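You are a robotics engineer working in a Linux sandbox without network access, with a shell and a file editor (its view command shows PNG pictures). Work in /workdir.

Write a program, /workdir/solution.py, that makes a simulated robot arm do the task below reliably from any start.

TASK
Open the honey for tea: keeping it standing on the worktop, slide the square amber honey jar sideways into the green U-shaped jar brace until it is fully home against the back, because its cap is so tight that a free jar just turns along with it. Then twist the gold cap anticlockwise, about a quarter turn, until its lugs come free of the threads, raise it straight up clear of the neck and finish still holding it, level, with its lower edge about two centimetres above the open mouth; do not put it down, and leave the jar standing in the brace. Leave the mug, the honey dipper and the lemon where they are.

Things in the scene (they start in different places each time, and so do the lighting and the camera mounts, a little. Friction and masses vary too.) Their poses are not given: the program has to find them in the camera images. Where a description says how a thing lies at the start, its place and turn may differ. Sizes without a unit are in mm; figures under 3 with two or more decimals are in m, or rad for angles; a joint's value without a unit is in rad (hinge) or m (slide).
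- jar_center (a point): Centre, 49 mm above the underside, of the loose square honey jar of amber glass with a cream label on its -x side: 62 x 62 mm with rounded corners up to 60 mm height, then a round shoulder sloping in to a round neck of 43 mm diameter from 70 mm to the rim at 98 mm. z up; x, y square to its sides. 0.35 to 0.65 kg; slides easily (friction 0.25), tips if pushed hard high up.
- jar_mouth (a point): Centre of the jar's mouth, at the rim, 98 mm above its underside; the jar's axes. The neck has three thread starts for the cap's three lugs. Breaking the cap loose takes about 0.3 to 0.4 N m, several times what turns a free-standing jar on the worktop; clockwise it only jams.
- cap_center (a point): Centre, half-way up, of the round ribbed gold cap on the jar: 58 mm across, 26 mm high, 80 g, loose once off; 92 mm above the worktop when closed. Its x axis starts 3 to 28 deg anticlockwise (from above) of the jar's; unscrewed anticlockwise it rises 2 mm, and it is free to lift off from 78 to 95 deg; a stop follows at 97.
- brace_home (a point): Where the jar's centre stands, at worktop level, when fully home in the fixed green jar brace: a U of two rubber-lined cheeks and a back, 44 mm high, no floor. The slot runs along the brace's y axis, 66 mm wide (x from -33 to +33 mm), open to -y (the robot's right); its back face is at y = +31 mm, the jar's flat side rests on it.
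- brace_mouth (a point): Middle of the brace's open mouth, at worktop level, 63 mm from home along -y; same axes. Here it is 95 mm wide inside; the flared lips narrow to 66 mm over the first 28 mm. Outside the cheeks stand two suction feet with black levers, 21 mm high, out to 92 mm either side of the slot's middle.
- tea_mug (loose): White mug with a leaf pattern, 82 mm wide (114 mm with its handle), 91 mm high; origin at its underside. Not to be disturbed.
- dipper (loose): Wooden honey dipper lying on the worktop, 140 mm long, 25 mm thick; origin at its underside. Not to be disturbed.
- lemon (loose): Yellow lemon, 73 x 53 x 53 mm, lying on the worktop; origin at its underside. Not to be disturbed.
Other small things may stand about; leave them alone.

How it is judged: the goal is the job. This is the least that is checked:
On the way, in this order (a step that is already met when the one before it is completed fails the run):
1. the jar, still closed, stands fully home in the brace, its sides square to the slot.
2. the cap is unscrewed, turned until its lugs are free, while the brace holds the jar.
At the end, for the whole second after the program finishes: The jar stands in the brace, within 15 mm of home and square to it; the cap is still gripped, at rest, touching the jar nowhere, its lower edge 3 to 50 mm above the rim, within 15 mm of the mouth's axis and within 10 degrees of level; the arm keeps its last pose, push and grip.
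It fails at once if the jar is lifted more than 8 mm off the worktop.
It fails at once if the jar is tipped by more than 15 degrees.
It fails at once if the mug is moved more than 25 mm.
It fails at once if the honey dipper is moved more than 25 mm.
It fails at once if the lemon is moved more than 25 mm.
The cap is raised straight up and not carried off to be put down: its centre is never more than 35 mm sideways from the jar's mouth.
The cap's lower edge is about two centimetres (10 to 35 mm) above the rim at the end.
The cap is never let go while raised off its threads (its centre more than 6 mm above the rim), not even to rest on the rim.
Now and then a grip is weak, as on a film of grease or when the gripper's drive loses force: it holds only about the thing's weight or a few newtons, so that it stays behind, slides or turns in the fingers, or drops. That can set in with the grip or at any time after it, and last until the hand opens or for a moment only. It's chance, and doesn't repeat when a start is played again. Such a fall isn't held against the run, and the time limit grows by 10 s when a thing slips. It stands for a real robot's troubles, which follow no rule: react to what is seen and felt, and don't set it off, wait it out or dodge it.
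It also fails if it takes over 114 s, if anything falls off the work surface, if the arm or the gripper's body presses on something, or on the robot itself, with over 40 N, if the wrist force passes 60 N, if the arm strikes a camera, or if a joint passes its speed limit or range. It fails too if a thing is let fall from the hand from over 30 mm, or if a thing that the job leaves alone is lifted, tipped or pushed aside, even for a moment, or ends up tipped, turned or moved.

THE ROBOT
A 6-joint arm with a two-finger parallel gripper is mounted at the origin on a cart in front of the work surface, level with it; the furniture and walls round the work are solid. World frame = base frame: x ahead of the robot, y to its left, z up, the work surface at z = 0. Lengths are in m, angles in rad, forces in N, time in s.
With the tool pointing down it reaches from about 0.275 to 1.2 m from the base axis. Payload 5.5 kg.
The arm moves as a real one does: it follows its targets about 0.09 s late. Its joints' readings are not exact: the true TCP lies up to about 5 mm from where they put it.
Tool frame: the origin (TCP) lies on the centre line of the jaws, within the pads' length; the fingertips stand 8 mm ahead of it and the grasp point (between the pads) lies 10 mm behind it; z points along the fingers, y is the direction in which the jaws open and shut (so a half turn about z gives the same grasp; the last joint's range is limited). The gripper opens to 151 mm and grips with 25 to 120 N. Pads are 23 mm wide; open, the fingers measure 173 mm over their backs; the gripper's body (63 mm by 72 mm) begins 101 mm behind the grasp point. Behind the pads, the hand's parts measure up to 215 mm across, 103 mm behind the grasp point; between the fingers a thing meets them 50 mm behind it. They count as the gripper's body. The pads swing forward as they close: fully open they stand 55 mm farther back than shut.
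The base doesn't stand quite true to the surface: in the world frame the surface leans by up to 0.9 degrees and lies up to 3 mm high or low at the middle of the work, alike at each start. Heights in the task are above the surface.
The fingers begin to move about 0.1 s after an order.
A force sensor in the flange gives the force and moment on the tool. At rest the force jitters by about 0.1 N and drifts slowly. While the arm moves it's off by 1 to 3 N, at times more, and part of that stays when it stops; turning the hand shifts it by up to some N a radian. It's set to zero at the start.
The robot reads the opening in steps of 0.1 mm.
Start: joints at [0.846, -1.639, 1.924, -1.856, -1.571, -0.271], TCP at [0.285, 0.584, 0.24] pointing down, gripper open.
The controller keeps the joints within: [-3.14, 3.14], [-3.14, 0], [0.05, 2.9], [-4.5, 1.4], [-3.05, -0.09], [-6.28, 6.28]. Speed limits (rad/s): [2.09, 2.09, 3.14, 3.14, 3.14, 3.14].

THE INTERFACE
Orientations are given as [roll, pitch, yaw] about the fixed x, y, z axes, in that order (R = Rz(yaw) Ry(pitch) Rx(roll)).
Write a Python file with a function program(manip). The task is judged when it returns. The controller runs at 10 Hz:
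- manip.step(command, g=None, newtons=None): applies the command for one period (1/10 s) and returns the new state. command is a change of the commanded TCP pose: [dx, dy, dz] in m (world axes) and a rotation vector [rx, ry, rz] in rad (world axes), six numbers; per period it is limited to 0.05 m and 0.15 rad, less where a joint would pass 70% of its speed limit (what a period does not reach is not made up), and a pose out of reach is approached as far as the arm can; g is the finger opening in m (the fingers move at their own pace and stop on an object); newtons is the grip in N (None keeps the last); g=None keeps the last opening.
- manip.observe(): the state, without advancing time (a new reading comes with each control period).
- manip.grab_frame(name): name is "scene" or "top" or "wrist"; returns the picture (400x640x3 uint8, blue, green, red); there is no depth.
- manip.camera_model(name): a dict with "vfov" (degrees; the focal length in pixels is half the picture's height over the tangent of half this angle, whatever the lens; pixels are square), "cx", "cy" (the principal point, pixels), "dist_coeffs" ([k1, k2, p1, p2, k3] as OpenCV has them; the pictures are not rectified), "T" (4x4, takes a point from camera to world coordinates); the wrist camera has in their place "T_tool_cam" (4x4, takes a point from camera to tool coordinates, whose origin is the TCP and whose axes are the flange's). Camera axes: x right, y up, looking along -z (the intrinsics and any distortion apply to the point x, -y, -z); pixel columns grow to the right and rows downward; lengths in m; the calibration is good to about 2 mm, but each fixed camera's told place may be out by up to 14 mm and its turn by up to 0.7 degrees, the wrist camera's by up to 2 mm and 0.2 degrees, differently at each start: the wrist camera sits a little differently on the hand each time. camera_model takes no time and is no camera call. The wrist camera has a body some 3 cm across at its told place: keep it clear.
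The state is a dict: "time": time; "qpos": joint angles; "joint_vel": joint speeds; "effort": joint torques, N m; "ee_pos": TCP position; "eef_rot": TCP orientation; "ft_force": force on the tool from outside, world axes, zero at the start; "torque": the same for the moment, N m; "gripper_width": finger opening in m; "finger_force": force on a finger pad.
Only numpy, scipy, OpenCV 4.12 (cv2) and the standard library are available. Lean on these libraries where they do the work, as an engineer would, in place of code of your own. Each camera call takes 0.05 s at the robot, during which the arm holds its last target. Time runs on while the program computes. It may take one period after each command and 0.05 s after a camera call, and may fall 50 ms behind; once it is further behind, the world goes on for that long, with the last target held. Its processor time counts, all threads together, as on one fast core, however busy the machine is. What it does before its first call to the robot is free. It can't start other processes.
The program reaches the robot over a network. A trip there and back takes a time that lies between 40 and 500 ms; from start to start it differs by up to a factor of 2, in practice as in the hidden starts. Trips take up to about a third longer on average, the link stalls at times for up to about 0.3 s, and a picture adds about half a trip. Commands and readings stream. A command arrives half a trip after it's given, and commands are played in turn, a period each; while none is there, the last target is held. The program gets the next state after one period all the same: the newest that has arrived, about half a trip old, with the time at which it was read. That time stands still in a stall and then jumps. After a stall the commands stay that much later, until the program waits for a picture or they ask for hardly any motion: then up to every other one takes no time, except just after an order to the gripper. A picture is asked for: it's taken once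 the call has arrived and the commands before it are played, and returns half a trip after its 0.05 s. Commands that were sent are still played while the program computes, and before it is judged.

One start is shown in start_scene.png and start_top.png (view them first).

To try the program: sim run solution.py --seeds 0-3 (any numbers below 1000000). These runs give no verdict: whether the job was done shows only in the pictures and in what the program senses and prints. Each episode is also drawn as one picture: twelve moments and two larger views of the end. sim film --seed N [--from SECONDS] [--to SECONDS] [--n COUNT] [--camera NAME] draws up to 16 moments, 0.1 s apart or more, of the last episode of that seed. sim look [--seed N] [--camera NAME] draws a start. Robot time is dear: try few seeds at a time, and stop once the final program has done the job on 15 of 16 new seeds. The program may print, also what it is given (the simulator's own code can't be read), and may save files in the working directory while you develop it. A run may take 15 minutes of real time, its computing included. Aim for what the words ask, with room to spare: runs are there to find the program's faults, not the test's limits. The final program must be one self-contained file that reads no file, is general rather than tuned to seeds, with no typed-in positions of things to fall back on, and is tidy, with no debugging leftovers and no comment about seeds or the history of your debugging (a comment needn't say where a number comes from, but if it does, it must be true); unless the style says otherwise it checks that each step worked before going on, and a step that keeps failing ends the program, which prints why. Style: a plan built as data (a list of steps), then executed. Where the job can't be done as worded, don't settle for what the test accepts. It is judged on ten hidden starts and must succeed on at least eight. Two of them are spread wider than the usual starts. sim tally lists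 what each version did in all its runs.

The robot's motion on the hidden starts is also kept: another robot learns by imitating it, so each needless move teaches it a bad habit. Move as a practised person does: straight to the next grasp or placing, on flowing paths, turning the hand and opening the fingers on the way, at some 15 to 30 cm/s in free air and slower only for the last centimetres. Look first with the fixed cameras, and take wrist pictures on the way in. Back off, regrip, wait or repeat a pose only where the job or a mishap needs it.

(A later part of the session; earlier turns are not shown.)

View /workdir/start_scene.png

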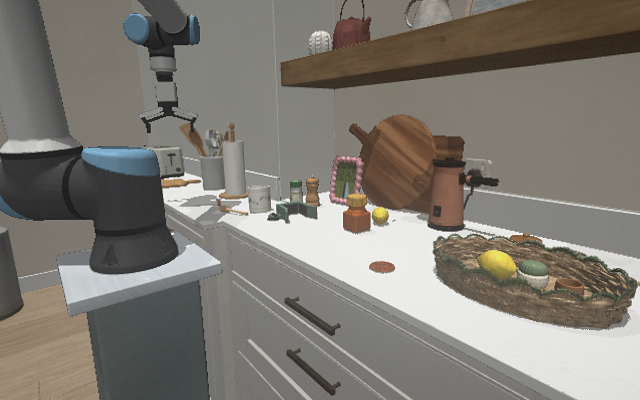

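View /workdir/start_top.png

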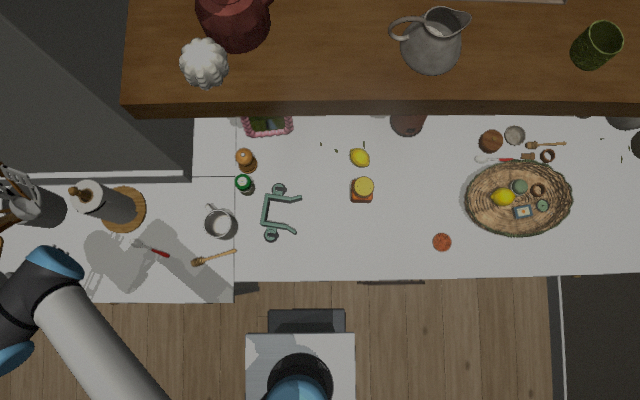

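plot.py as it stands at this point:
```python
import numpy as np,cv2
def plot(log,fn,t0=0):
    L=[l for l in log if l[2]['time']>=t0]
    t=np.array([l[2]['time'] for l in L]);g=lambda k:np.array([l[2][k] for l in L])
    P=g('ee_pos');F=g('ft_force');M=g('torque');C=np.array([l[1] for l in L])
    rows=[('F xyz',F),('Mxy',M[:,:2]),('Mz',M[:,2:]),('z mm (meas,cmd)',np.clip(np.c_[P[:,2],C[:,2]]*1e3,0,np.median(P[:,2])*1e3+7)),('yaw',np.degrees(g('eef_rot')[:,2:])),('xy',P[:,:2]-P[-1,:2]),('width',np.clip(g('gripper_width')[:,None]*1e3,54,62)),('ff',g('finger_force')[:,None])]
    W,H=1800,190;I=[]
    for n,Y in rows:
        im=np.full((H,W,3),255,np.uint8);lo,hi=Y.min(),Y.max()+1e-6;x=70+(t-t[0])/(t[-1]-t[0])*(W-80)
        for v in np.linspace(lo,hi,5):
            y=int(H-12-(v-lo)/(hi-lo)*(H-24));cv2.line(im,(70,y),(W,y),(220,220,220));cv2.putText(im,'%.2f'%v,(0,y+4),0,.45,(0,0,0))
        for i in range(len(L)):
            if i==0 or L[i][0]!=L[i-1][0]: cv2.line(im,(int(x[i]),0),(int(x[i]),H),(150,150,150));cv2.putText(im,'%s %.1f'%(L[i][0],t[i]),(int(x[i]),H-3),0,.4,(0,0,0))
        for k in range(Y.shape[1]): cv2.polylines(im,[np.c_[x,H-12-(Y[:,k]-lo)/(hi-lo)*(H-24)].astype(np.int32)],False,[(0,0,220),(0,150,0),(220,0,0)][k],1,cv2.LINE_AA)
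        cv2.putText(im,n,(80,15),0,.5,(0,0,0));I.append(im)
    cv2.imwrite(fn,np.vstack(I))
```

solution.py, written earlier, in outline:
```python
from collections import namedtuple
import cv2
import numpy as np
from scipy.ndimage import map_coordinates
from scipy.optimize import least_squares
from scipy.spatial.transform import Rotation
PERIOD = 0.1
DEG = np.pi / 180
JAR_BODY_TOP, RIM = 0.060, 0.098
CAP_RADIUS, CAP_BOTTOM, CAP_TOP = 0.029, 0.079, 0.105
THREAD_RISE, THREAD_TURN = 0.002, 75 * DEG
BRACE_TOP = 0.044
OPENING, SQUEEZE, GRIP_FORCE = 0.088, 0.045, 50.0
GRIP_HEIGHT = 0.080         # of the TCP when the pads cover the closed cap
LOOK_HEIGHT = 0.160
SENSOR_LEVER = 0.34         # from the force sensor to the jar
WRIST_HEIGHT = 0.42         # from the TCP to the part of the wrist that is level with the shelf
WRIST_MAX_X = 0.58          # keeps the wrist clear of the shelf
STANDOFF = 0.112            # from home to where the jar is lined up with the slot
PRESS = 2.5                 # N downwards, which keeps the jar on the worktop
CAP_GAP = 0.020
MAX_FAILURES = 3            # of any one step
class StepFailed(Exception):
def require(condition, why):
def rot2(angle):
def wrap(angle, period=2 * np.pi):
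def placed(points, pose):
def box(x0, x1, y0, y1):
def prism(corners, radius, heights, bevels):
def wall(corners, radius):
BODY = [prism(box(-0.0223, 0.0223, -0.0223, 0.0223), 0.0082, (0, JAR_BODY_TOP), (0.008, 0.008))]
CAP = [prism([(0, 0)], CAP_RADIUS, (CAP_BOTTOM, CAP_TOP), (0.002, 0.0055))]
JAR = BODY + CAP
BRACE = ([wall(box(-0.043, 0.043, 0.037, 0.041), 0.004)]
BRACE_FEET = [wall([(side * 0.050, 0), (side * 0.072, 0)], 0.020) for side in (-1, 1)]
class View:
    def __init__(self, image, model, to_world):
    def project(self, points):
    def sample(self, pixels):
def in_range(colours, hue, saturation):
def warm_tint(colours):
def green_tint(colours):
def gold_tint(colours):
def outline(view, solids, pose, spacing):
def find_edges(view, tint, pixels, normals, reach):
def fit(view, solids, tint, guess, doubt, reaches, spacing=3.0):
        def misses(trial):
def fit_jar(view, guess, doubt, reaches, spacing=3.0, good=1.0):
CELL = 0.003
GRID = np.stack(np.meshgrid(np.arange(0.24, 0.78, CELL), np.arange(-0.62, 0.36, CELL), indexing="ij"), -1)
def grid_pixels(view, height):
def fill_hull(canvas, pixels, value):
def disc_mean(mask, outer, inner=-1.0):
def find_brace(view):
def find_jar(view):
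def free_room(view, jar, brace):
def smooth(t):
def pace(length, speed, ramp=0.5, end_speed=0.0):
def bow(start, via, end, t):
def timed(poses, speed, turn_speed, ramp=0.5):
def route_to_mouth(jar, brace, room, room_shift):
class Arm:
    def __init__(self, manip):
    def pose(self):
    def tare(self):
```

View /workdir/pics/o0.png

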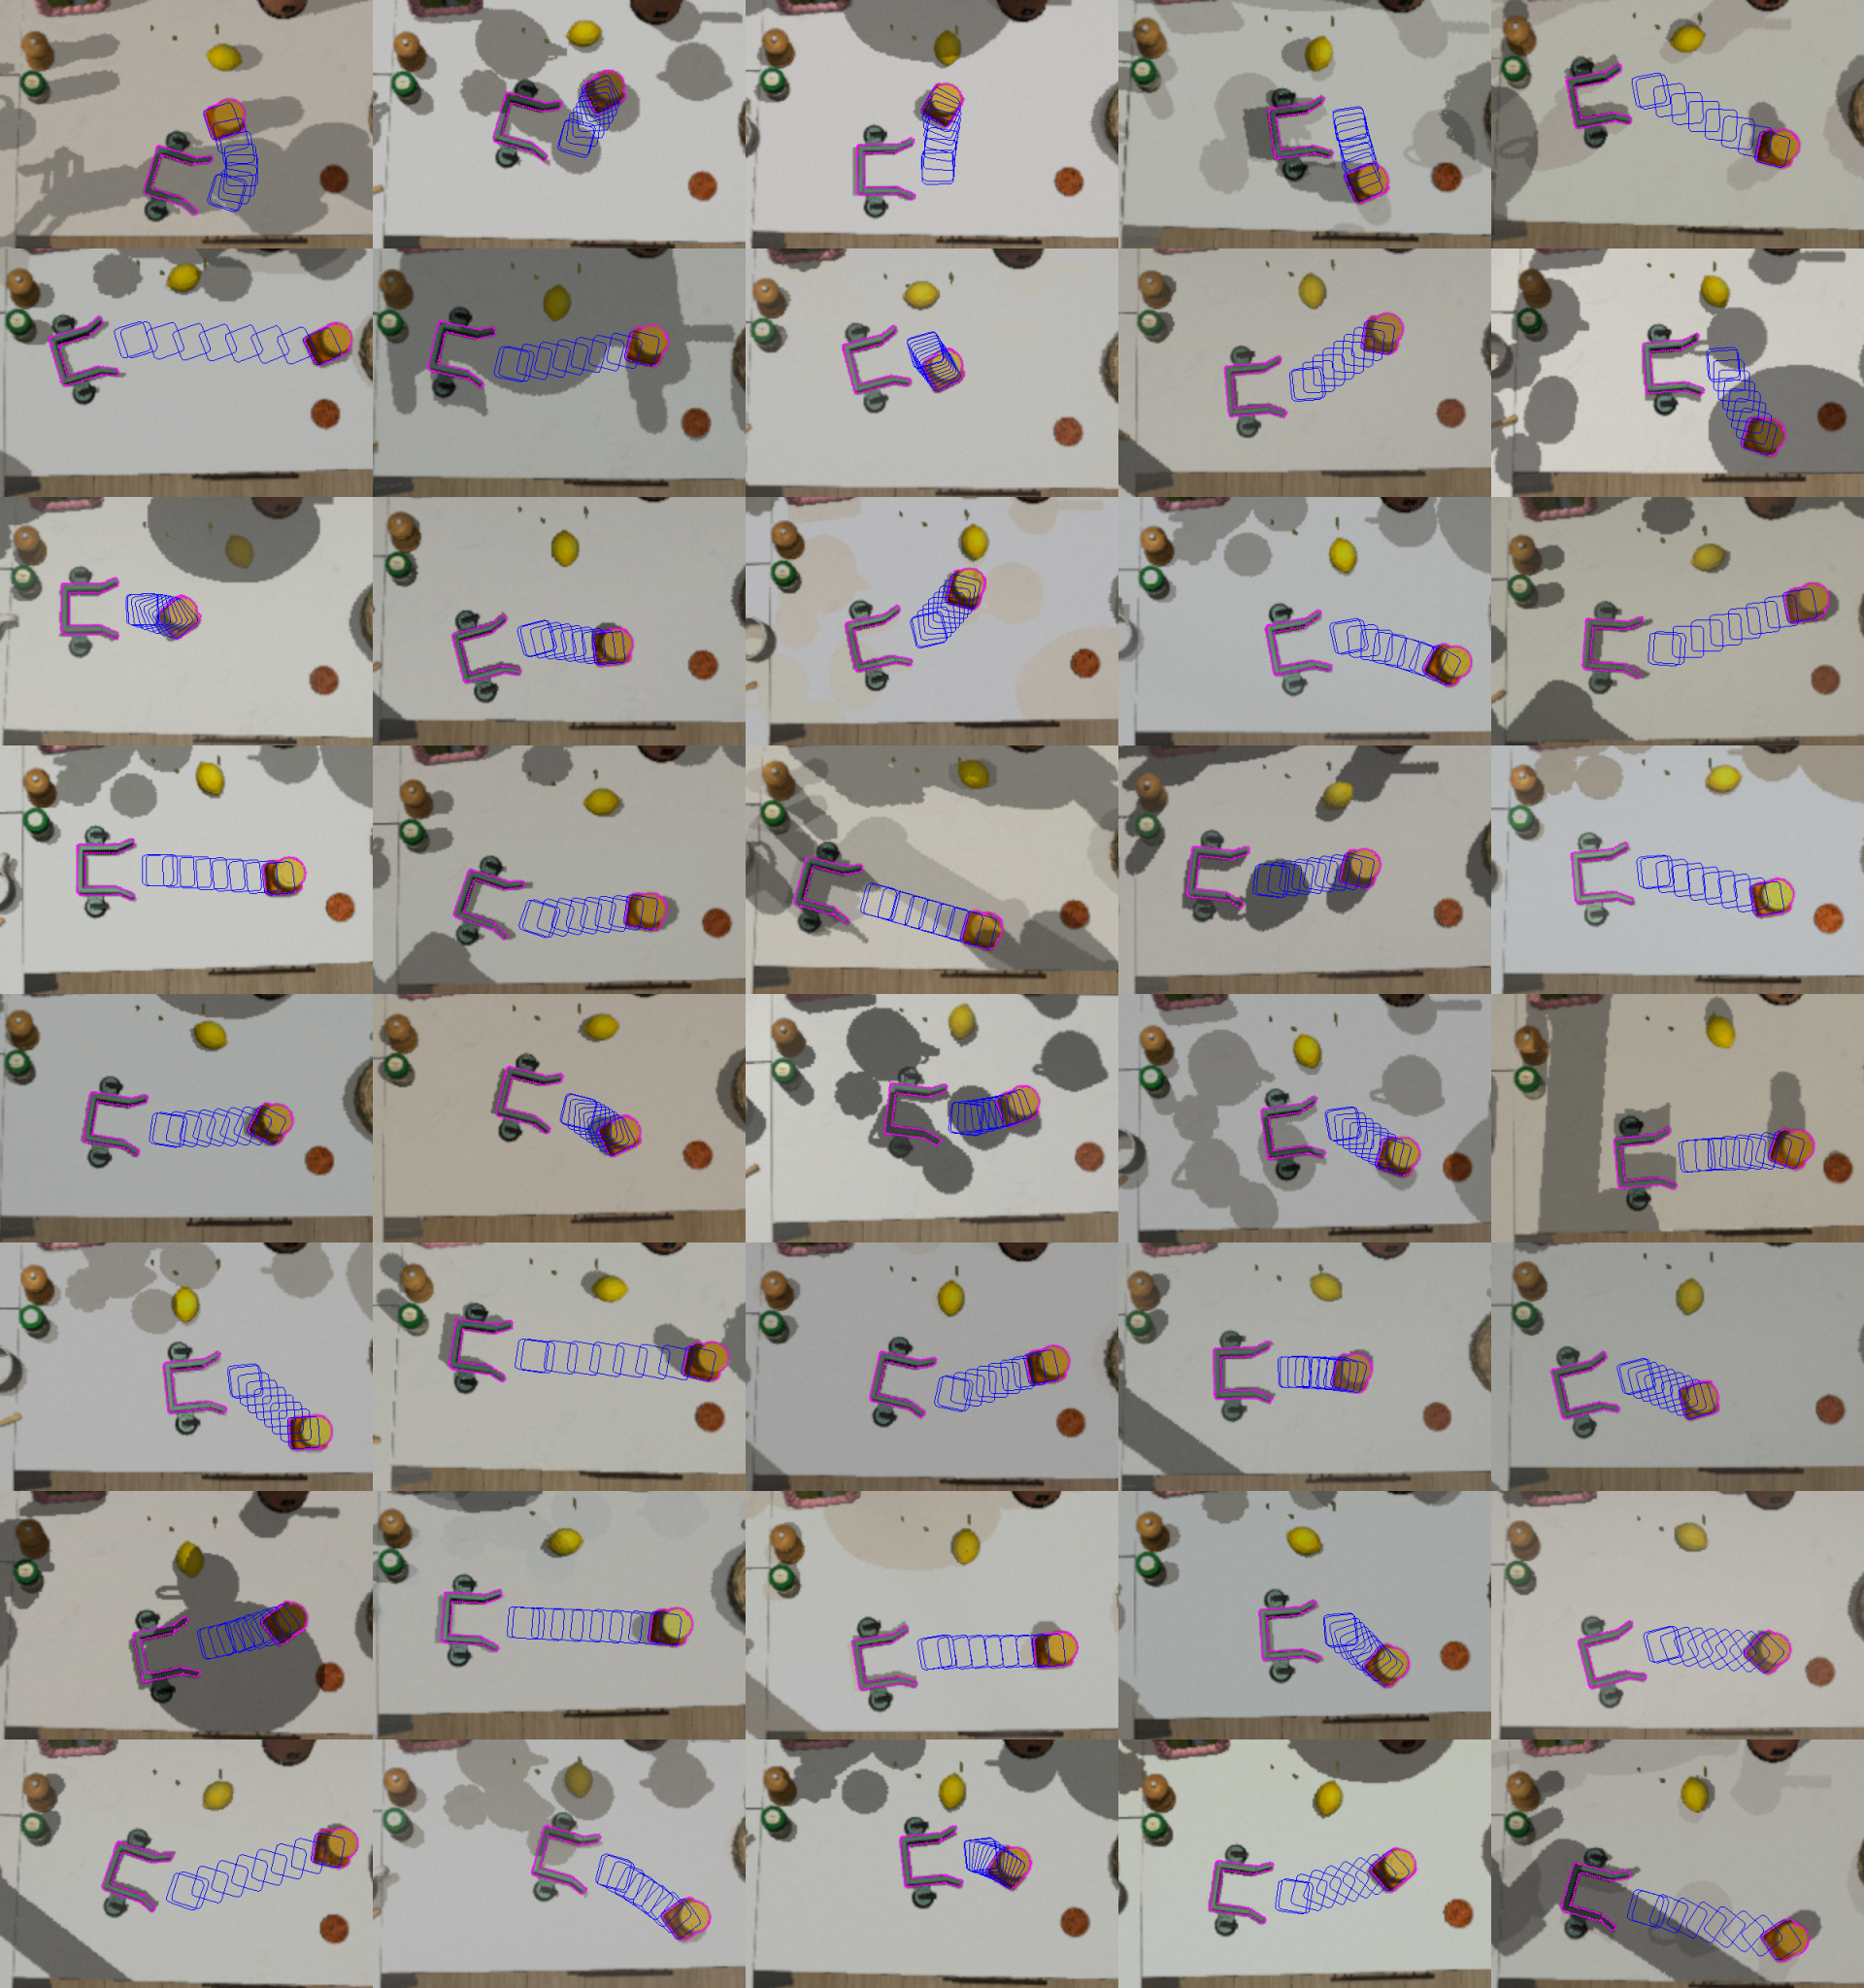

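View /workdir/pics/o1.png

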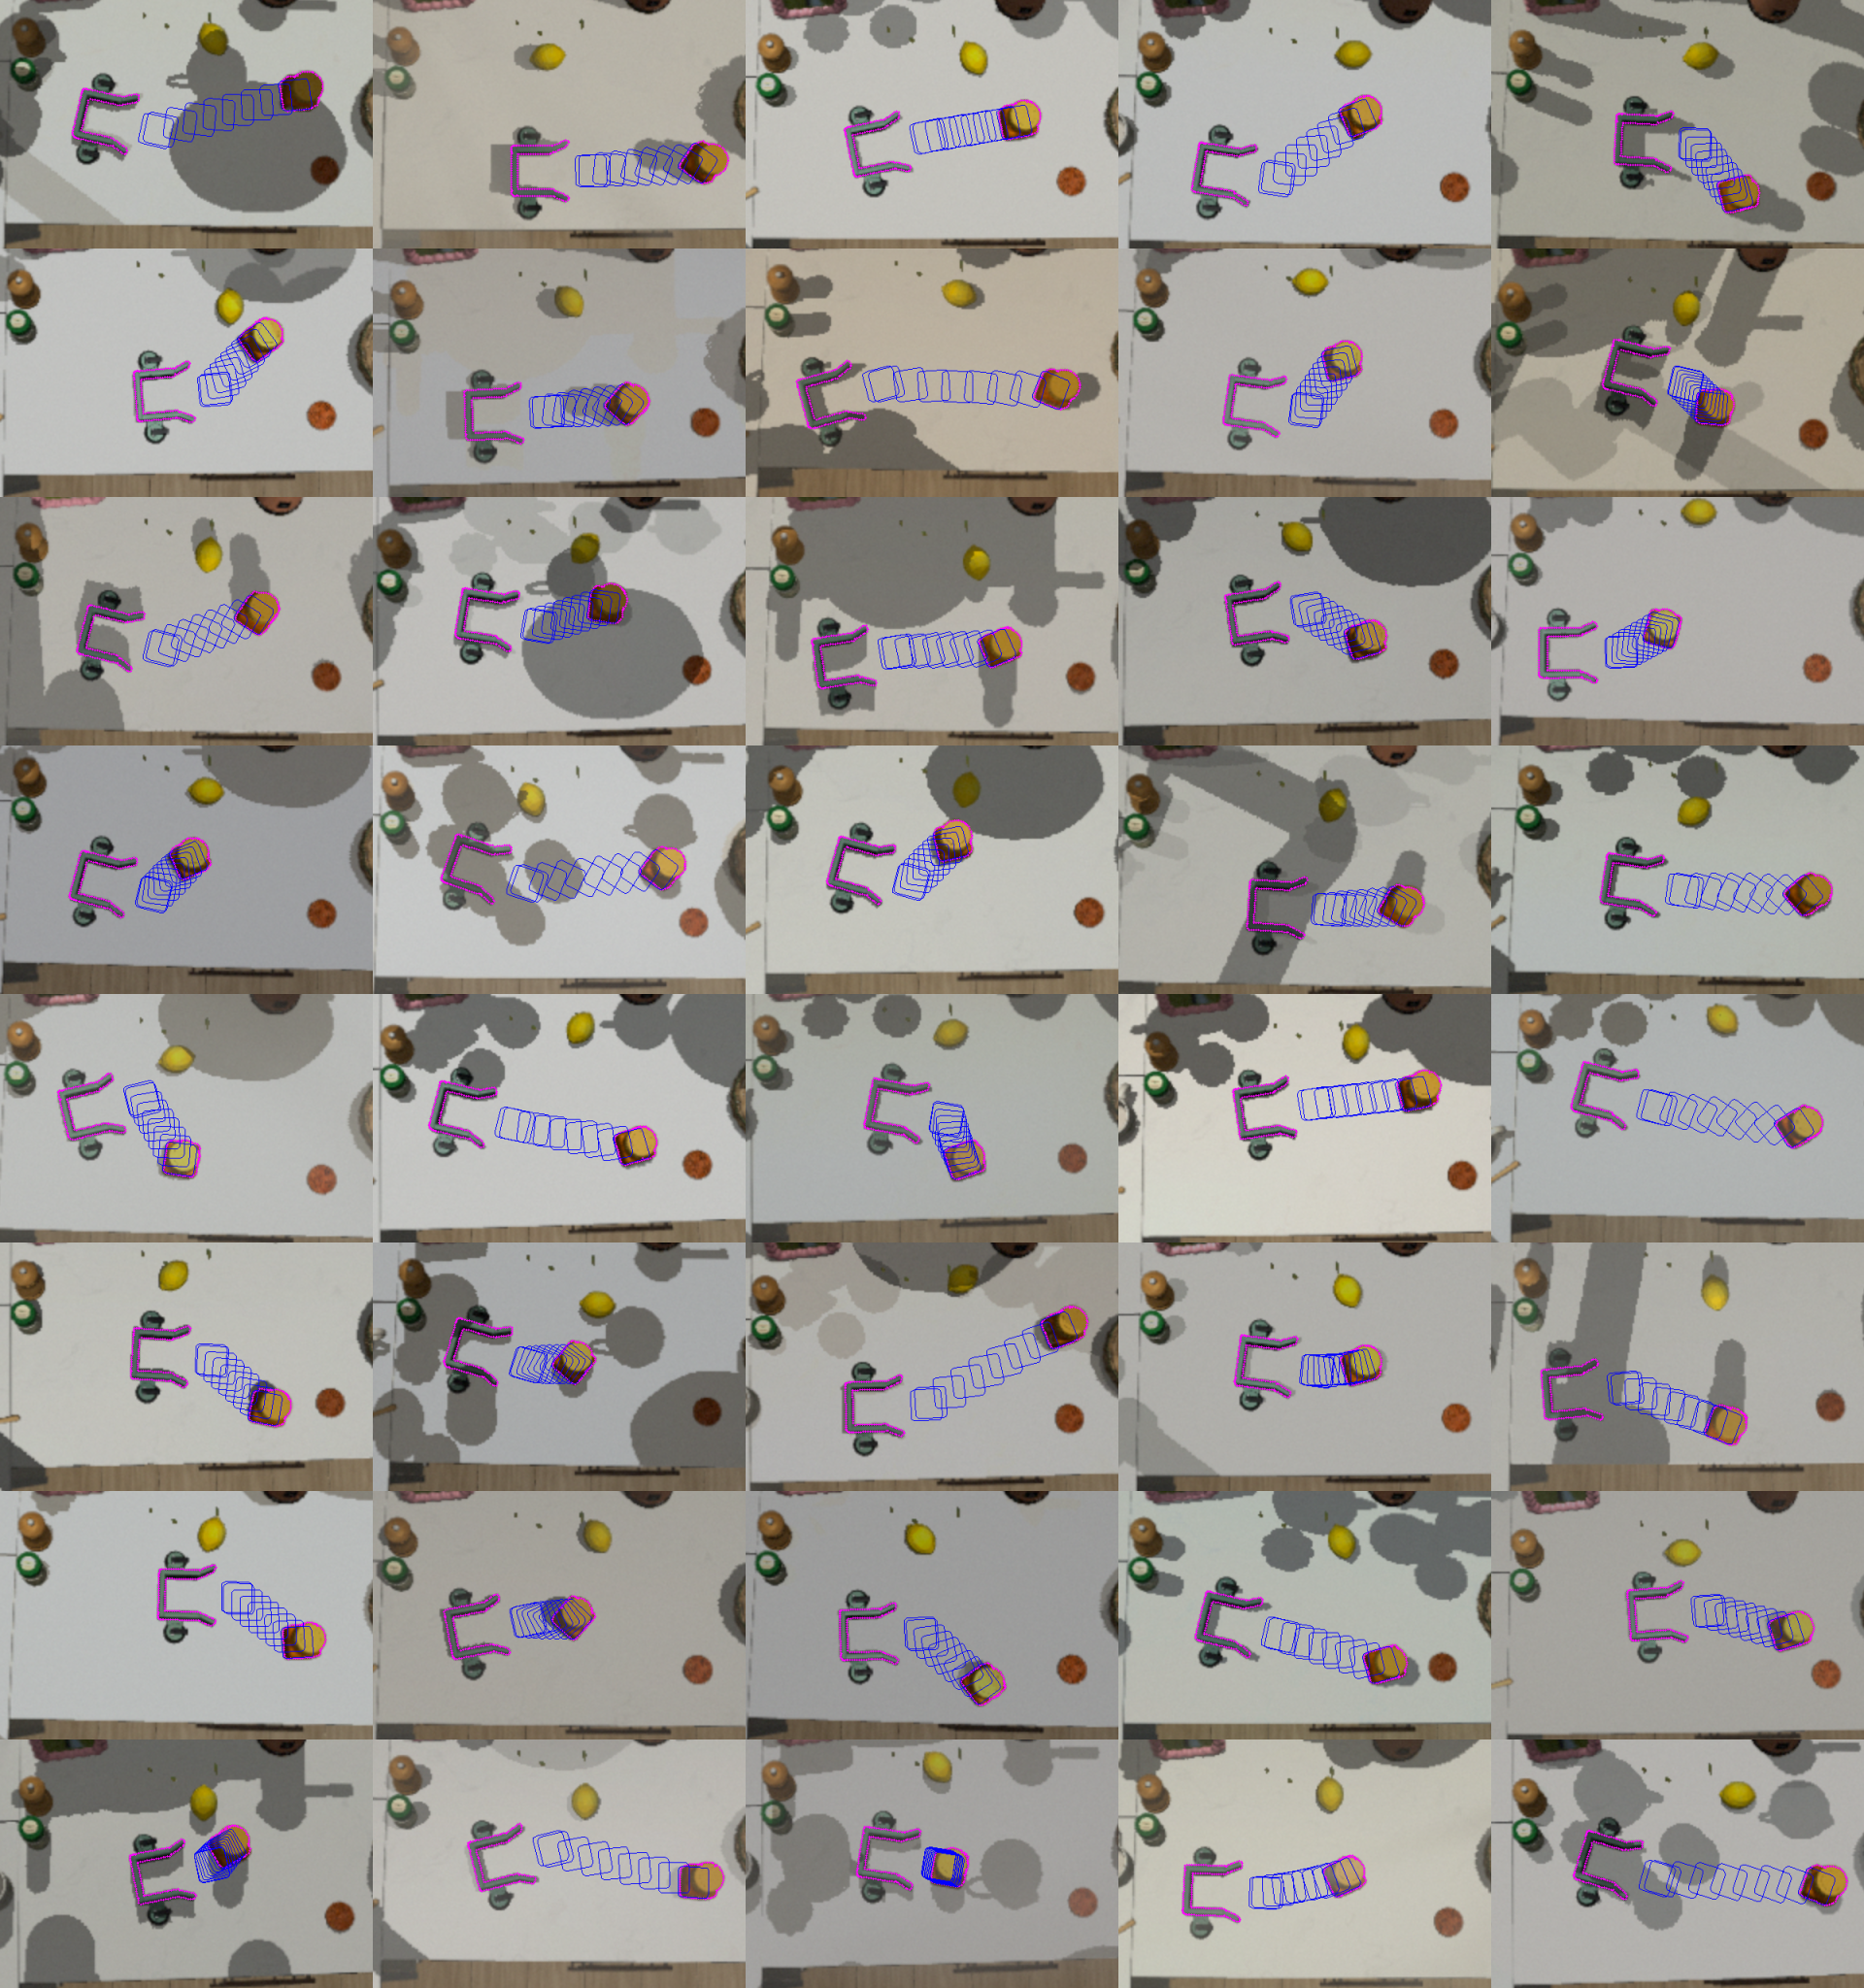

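```bash
cd /workdir; cat > r.sh <<'E'
cat solution.py harness.py $2 > run.py; sim run run.py --seeds $1
E
cat > pl.py <<'E'
from plot import *;import pickle,sys
from solution import *
I=[];J=[]
for k in sys.argv[1:]:
    pics,log,fits=pickle.load(open('data/r%s.pkl'%k,'rb'))
    L=[(a,b,dict(s,ft_force=f)) for a,b,s,f in log]
    plot(L,'/tmp/p.png',[a[2]['time'] for a in log if a[0]=='grip_jar'][5]);p=cv2.imread('/tmp/p.png');I.append(np.vstack([p[i*190:i*190+190] for i in (0,2,3,4)]))
    for n,d in enumerate(pics):
        if d['n']!='wrist':continue
        T=np.eye(4);T[:3,:3]=Rotation.from_euler('xyz',d['s']['eef_rot']).as_matrix();T[:3,3]=d['s']['ee_pos']
        v=View(d['im'],d['m'],T@d['m']['T_tool_cam']);o=v.image.copy()
        for i,t,(p,sh) in fits:
            if i==n:
                for u in v.project(placed(outline(v,dict(warm_tint=JAR,green_tint=BRACE,gold_tint=CAP)[t],p,4)[0],p)): cv2.circle(o,tuple(int(round(a)) for a in u),1 if t=='gold_tint' else 0,(255,0,255) if t!='gold_tint' else (255,0,0),-1)
        J.append(o)
cv2.imwrite('pics/p.png',np.vstack(I));J+=[J[0]*0]*(-len(J)%3);cv2.imwrite('pics/o.png',np.vstack([np.hstack(J[i:i+3]) for i in range(0,len(J),3)]))
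E
sh r.sh 156,147,173 | tee out.txt; python3 pl.py $(awk '$1=="id"{print $2}' out.txt)
```

View /workdir/pics/p.png

View /workdir/pics/o.png

```text
seed 156: ran (19.5 s, 0.06 s of it while the program computed)
  peaks (forces smoothed over 0.04 s; joint_speed as a share of its limit): {'wrist_N': 19.45, 'joint_speed': 0.33}
  printed:
      fit sight_jar warm_tint [ 0.5246 -0.2139  0.0047  0.3627] 0.94 [ 0.5272 -0.2285  0.16    0.3449]
      fit sight_slot warm_tint [ 0.3854 -0.2221  0.0084 -0.3289] 0.70 [ 0.384  -0.2205  0.0861 -0.3193]
      fit sight_slot green_tint [ 0.4136 -0.1098  0.0022 -0.2952] 0.62 [ 0.384  -0.2205  0.0861 -0.3193]
      fit sight_slot gold_tint [ 0.3832 -0.2211  0.005  -0.3189] 0.71 [ 0.384  -0.2205  0.0861 -0.3193]
      fit check_cap gold_tint [ 0.4143 -0.1107  0.0435  0.729 ] 0.72 [ 0.4142 -0.1097  0.1249  0.7287]
    The cap is held about 20 mm above the rim.
    id 299897
seed 147: ran (21.88 s, 0.07 s of it while the program computed)
  peaks (forces smoothed over 0.04 s; joint_speed as a share of its limit): {'wrist_N': 13.3, 'joint_speed': 0.34}
  printed:
      fit sight_jar warm_tint [ 0.5859 -0.4208  0.0026  0.3213] 0.99 [ 0.5806 -0.4231  0.16    0.3353]
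      fit sight_slot warm_tint [ 0.4419 -0.1516  0.0021  0.0135] 0.60 [ 0.4424 -0.1516  0.0838  0.0246]
      fit sight_slot green_tint [ 0.4388 -0.0387  0.0008  0.0187] 0.62 [ 0.4424 -0.1516  0.0838  0.0246]
      fit sight_slot gold_tint [ 0.4424 -0.1524  0.0033  0.0249] 0.71 [ 0.4424 -0.1516  0.0838  0.0246]
      fit check_cap gold_tint [ 0.4411 -0.039   0.0418  1.3246] 0.71 [ 0.4404 -0.0386  0.1228  1.3245]
    The cap is held about 20 mm above the rim.
    id 302685
seed 173: ran (21.04 s, 0.14 s of it while the program computed)
  peaks (forces smoothed over 0.04 s; joint_speed as a share of its limit): {'wrist_N': 19.65, 'joint_speed': 0.36}
  printed:
      fit sight_jar warm_tint [ 0.4975 -0.2248  0.0061  0.4315] 0.97 [ 0.4889 -0.2212  0.16    0.4419]
      fit sight_slot warm_tint [ 0.4659 -0.0741  0.0054 -0.0212] 0.64 [ 0.4663 -0.0733  0.087  -0.0153]
      fit sight_slot green_tint [ 0.4672  0.0428  0.0031 -0.0211] 0.51 [ 0.4663 -0.0733  0.087  -0.0153]
      fit sight_slot gold_tint [ 0.466  -0.0746  0.0057 -0.0159] 0.70 [ 0.4663 -0.0733  0.087  -0.0153]
      fit check_cap gold_tint [0.4695 0.0412 0.0445 0.9838] 0.71 [0.4687 0.0421 0.1258 0.9841]
    The cap is held about 20 mm above the rim.
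    id 289763
seed 147 drawn, picture: /workdir/pics/film_18_147.png
seed 156 drawn, picture: /workdir/pics/film_18_156.png
seed 173 drawn, picture: /workdir/pics/film_18_173.png
3 run
```

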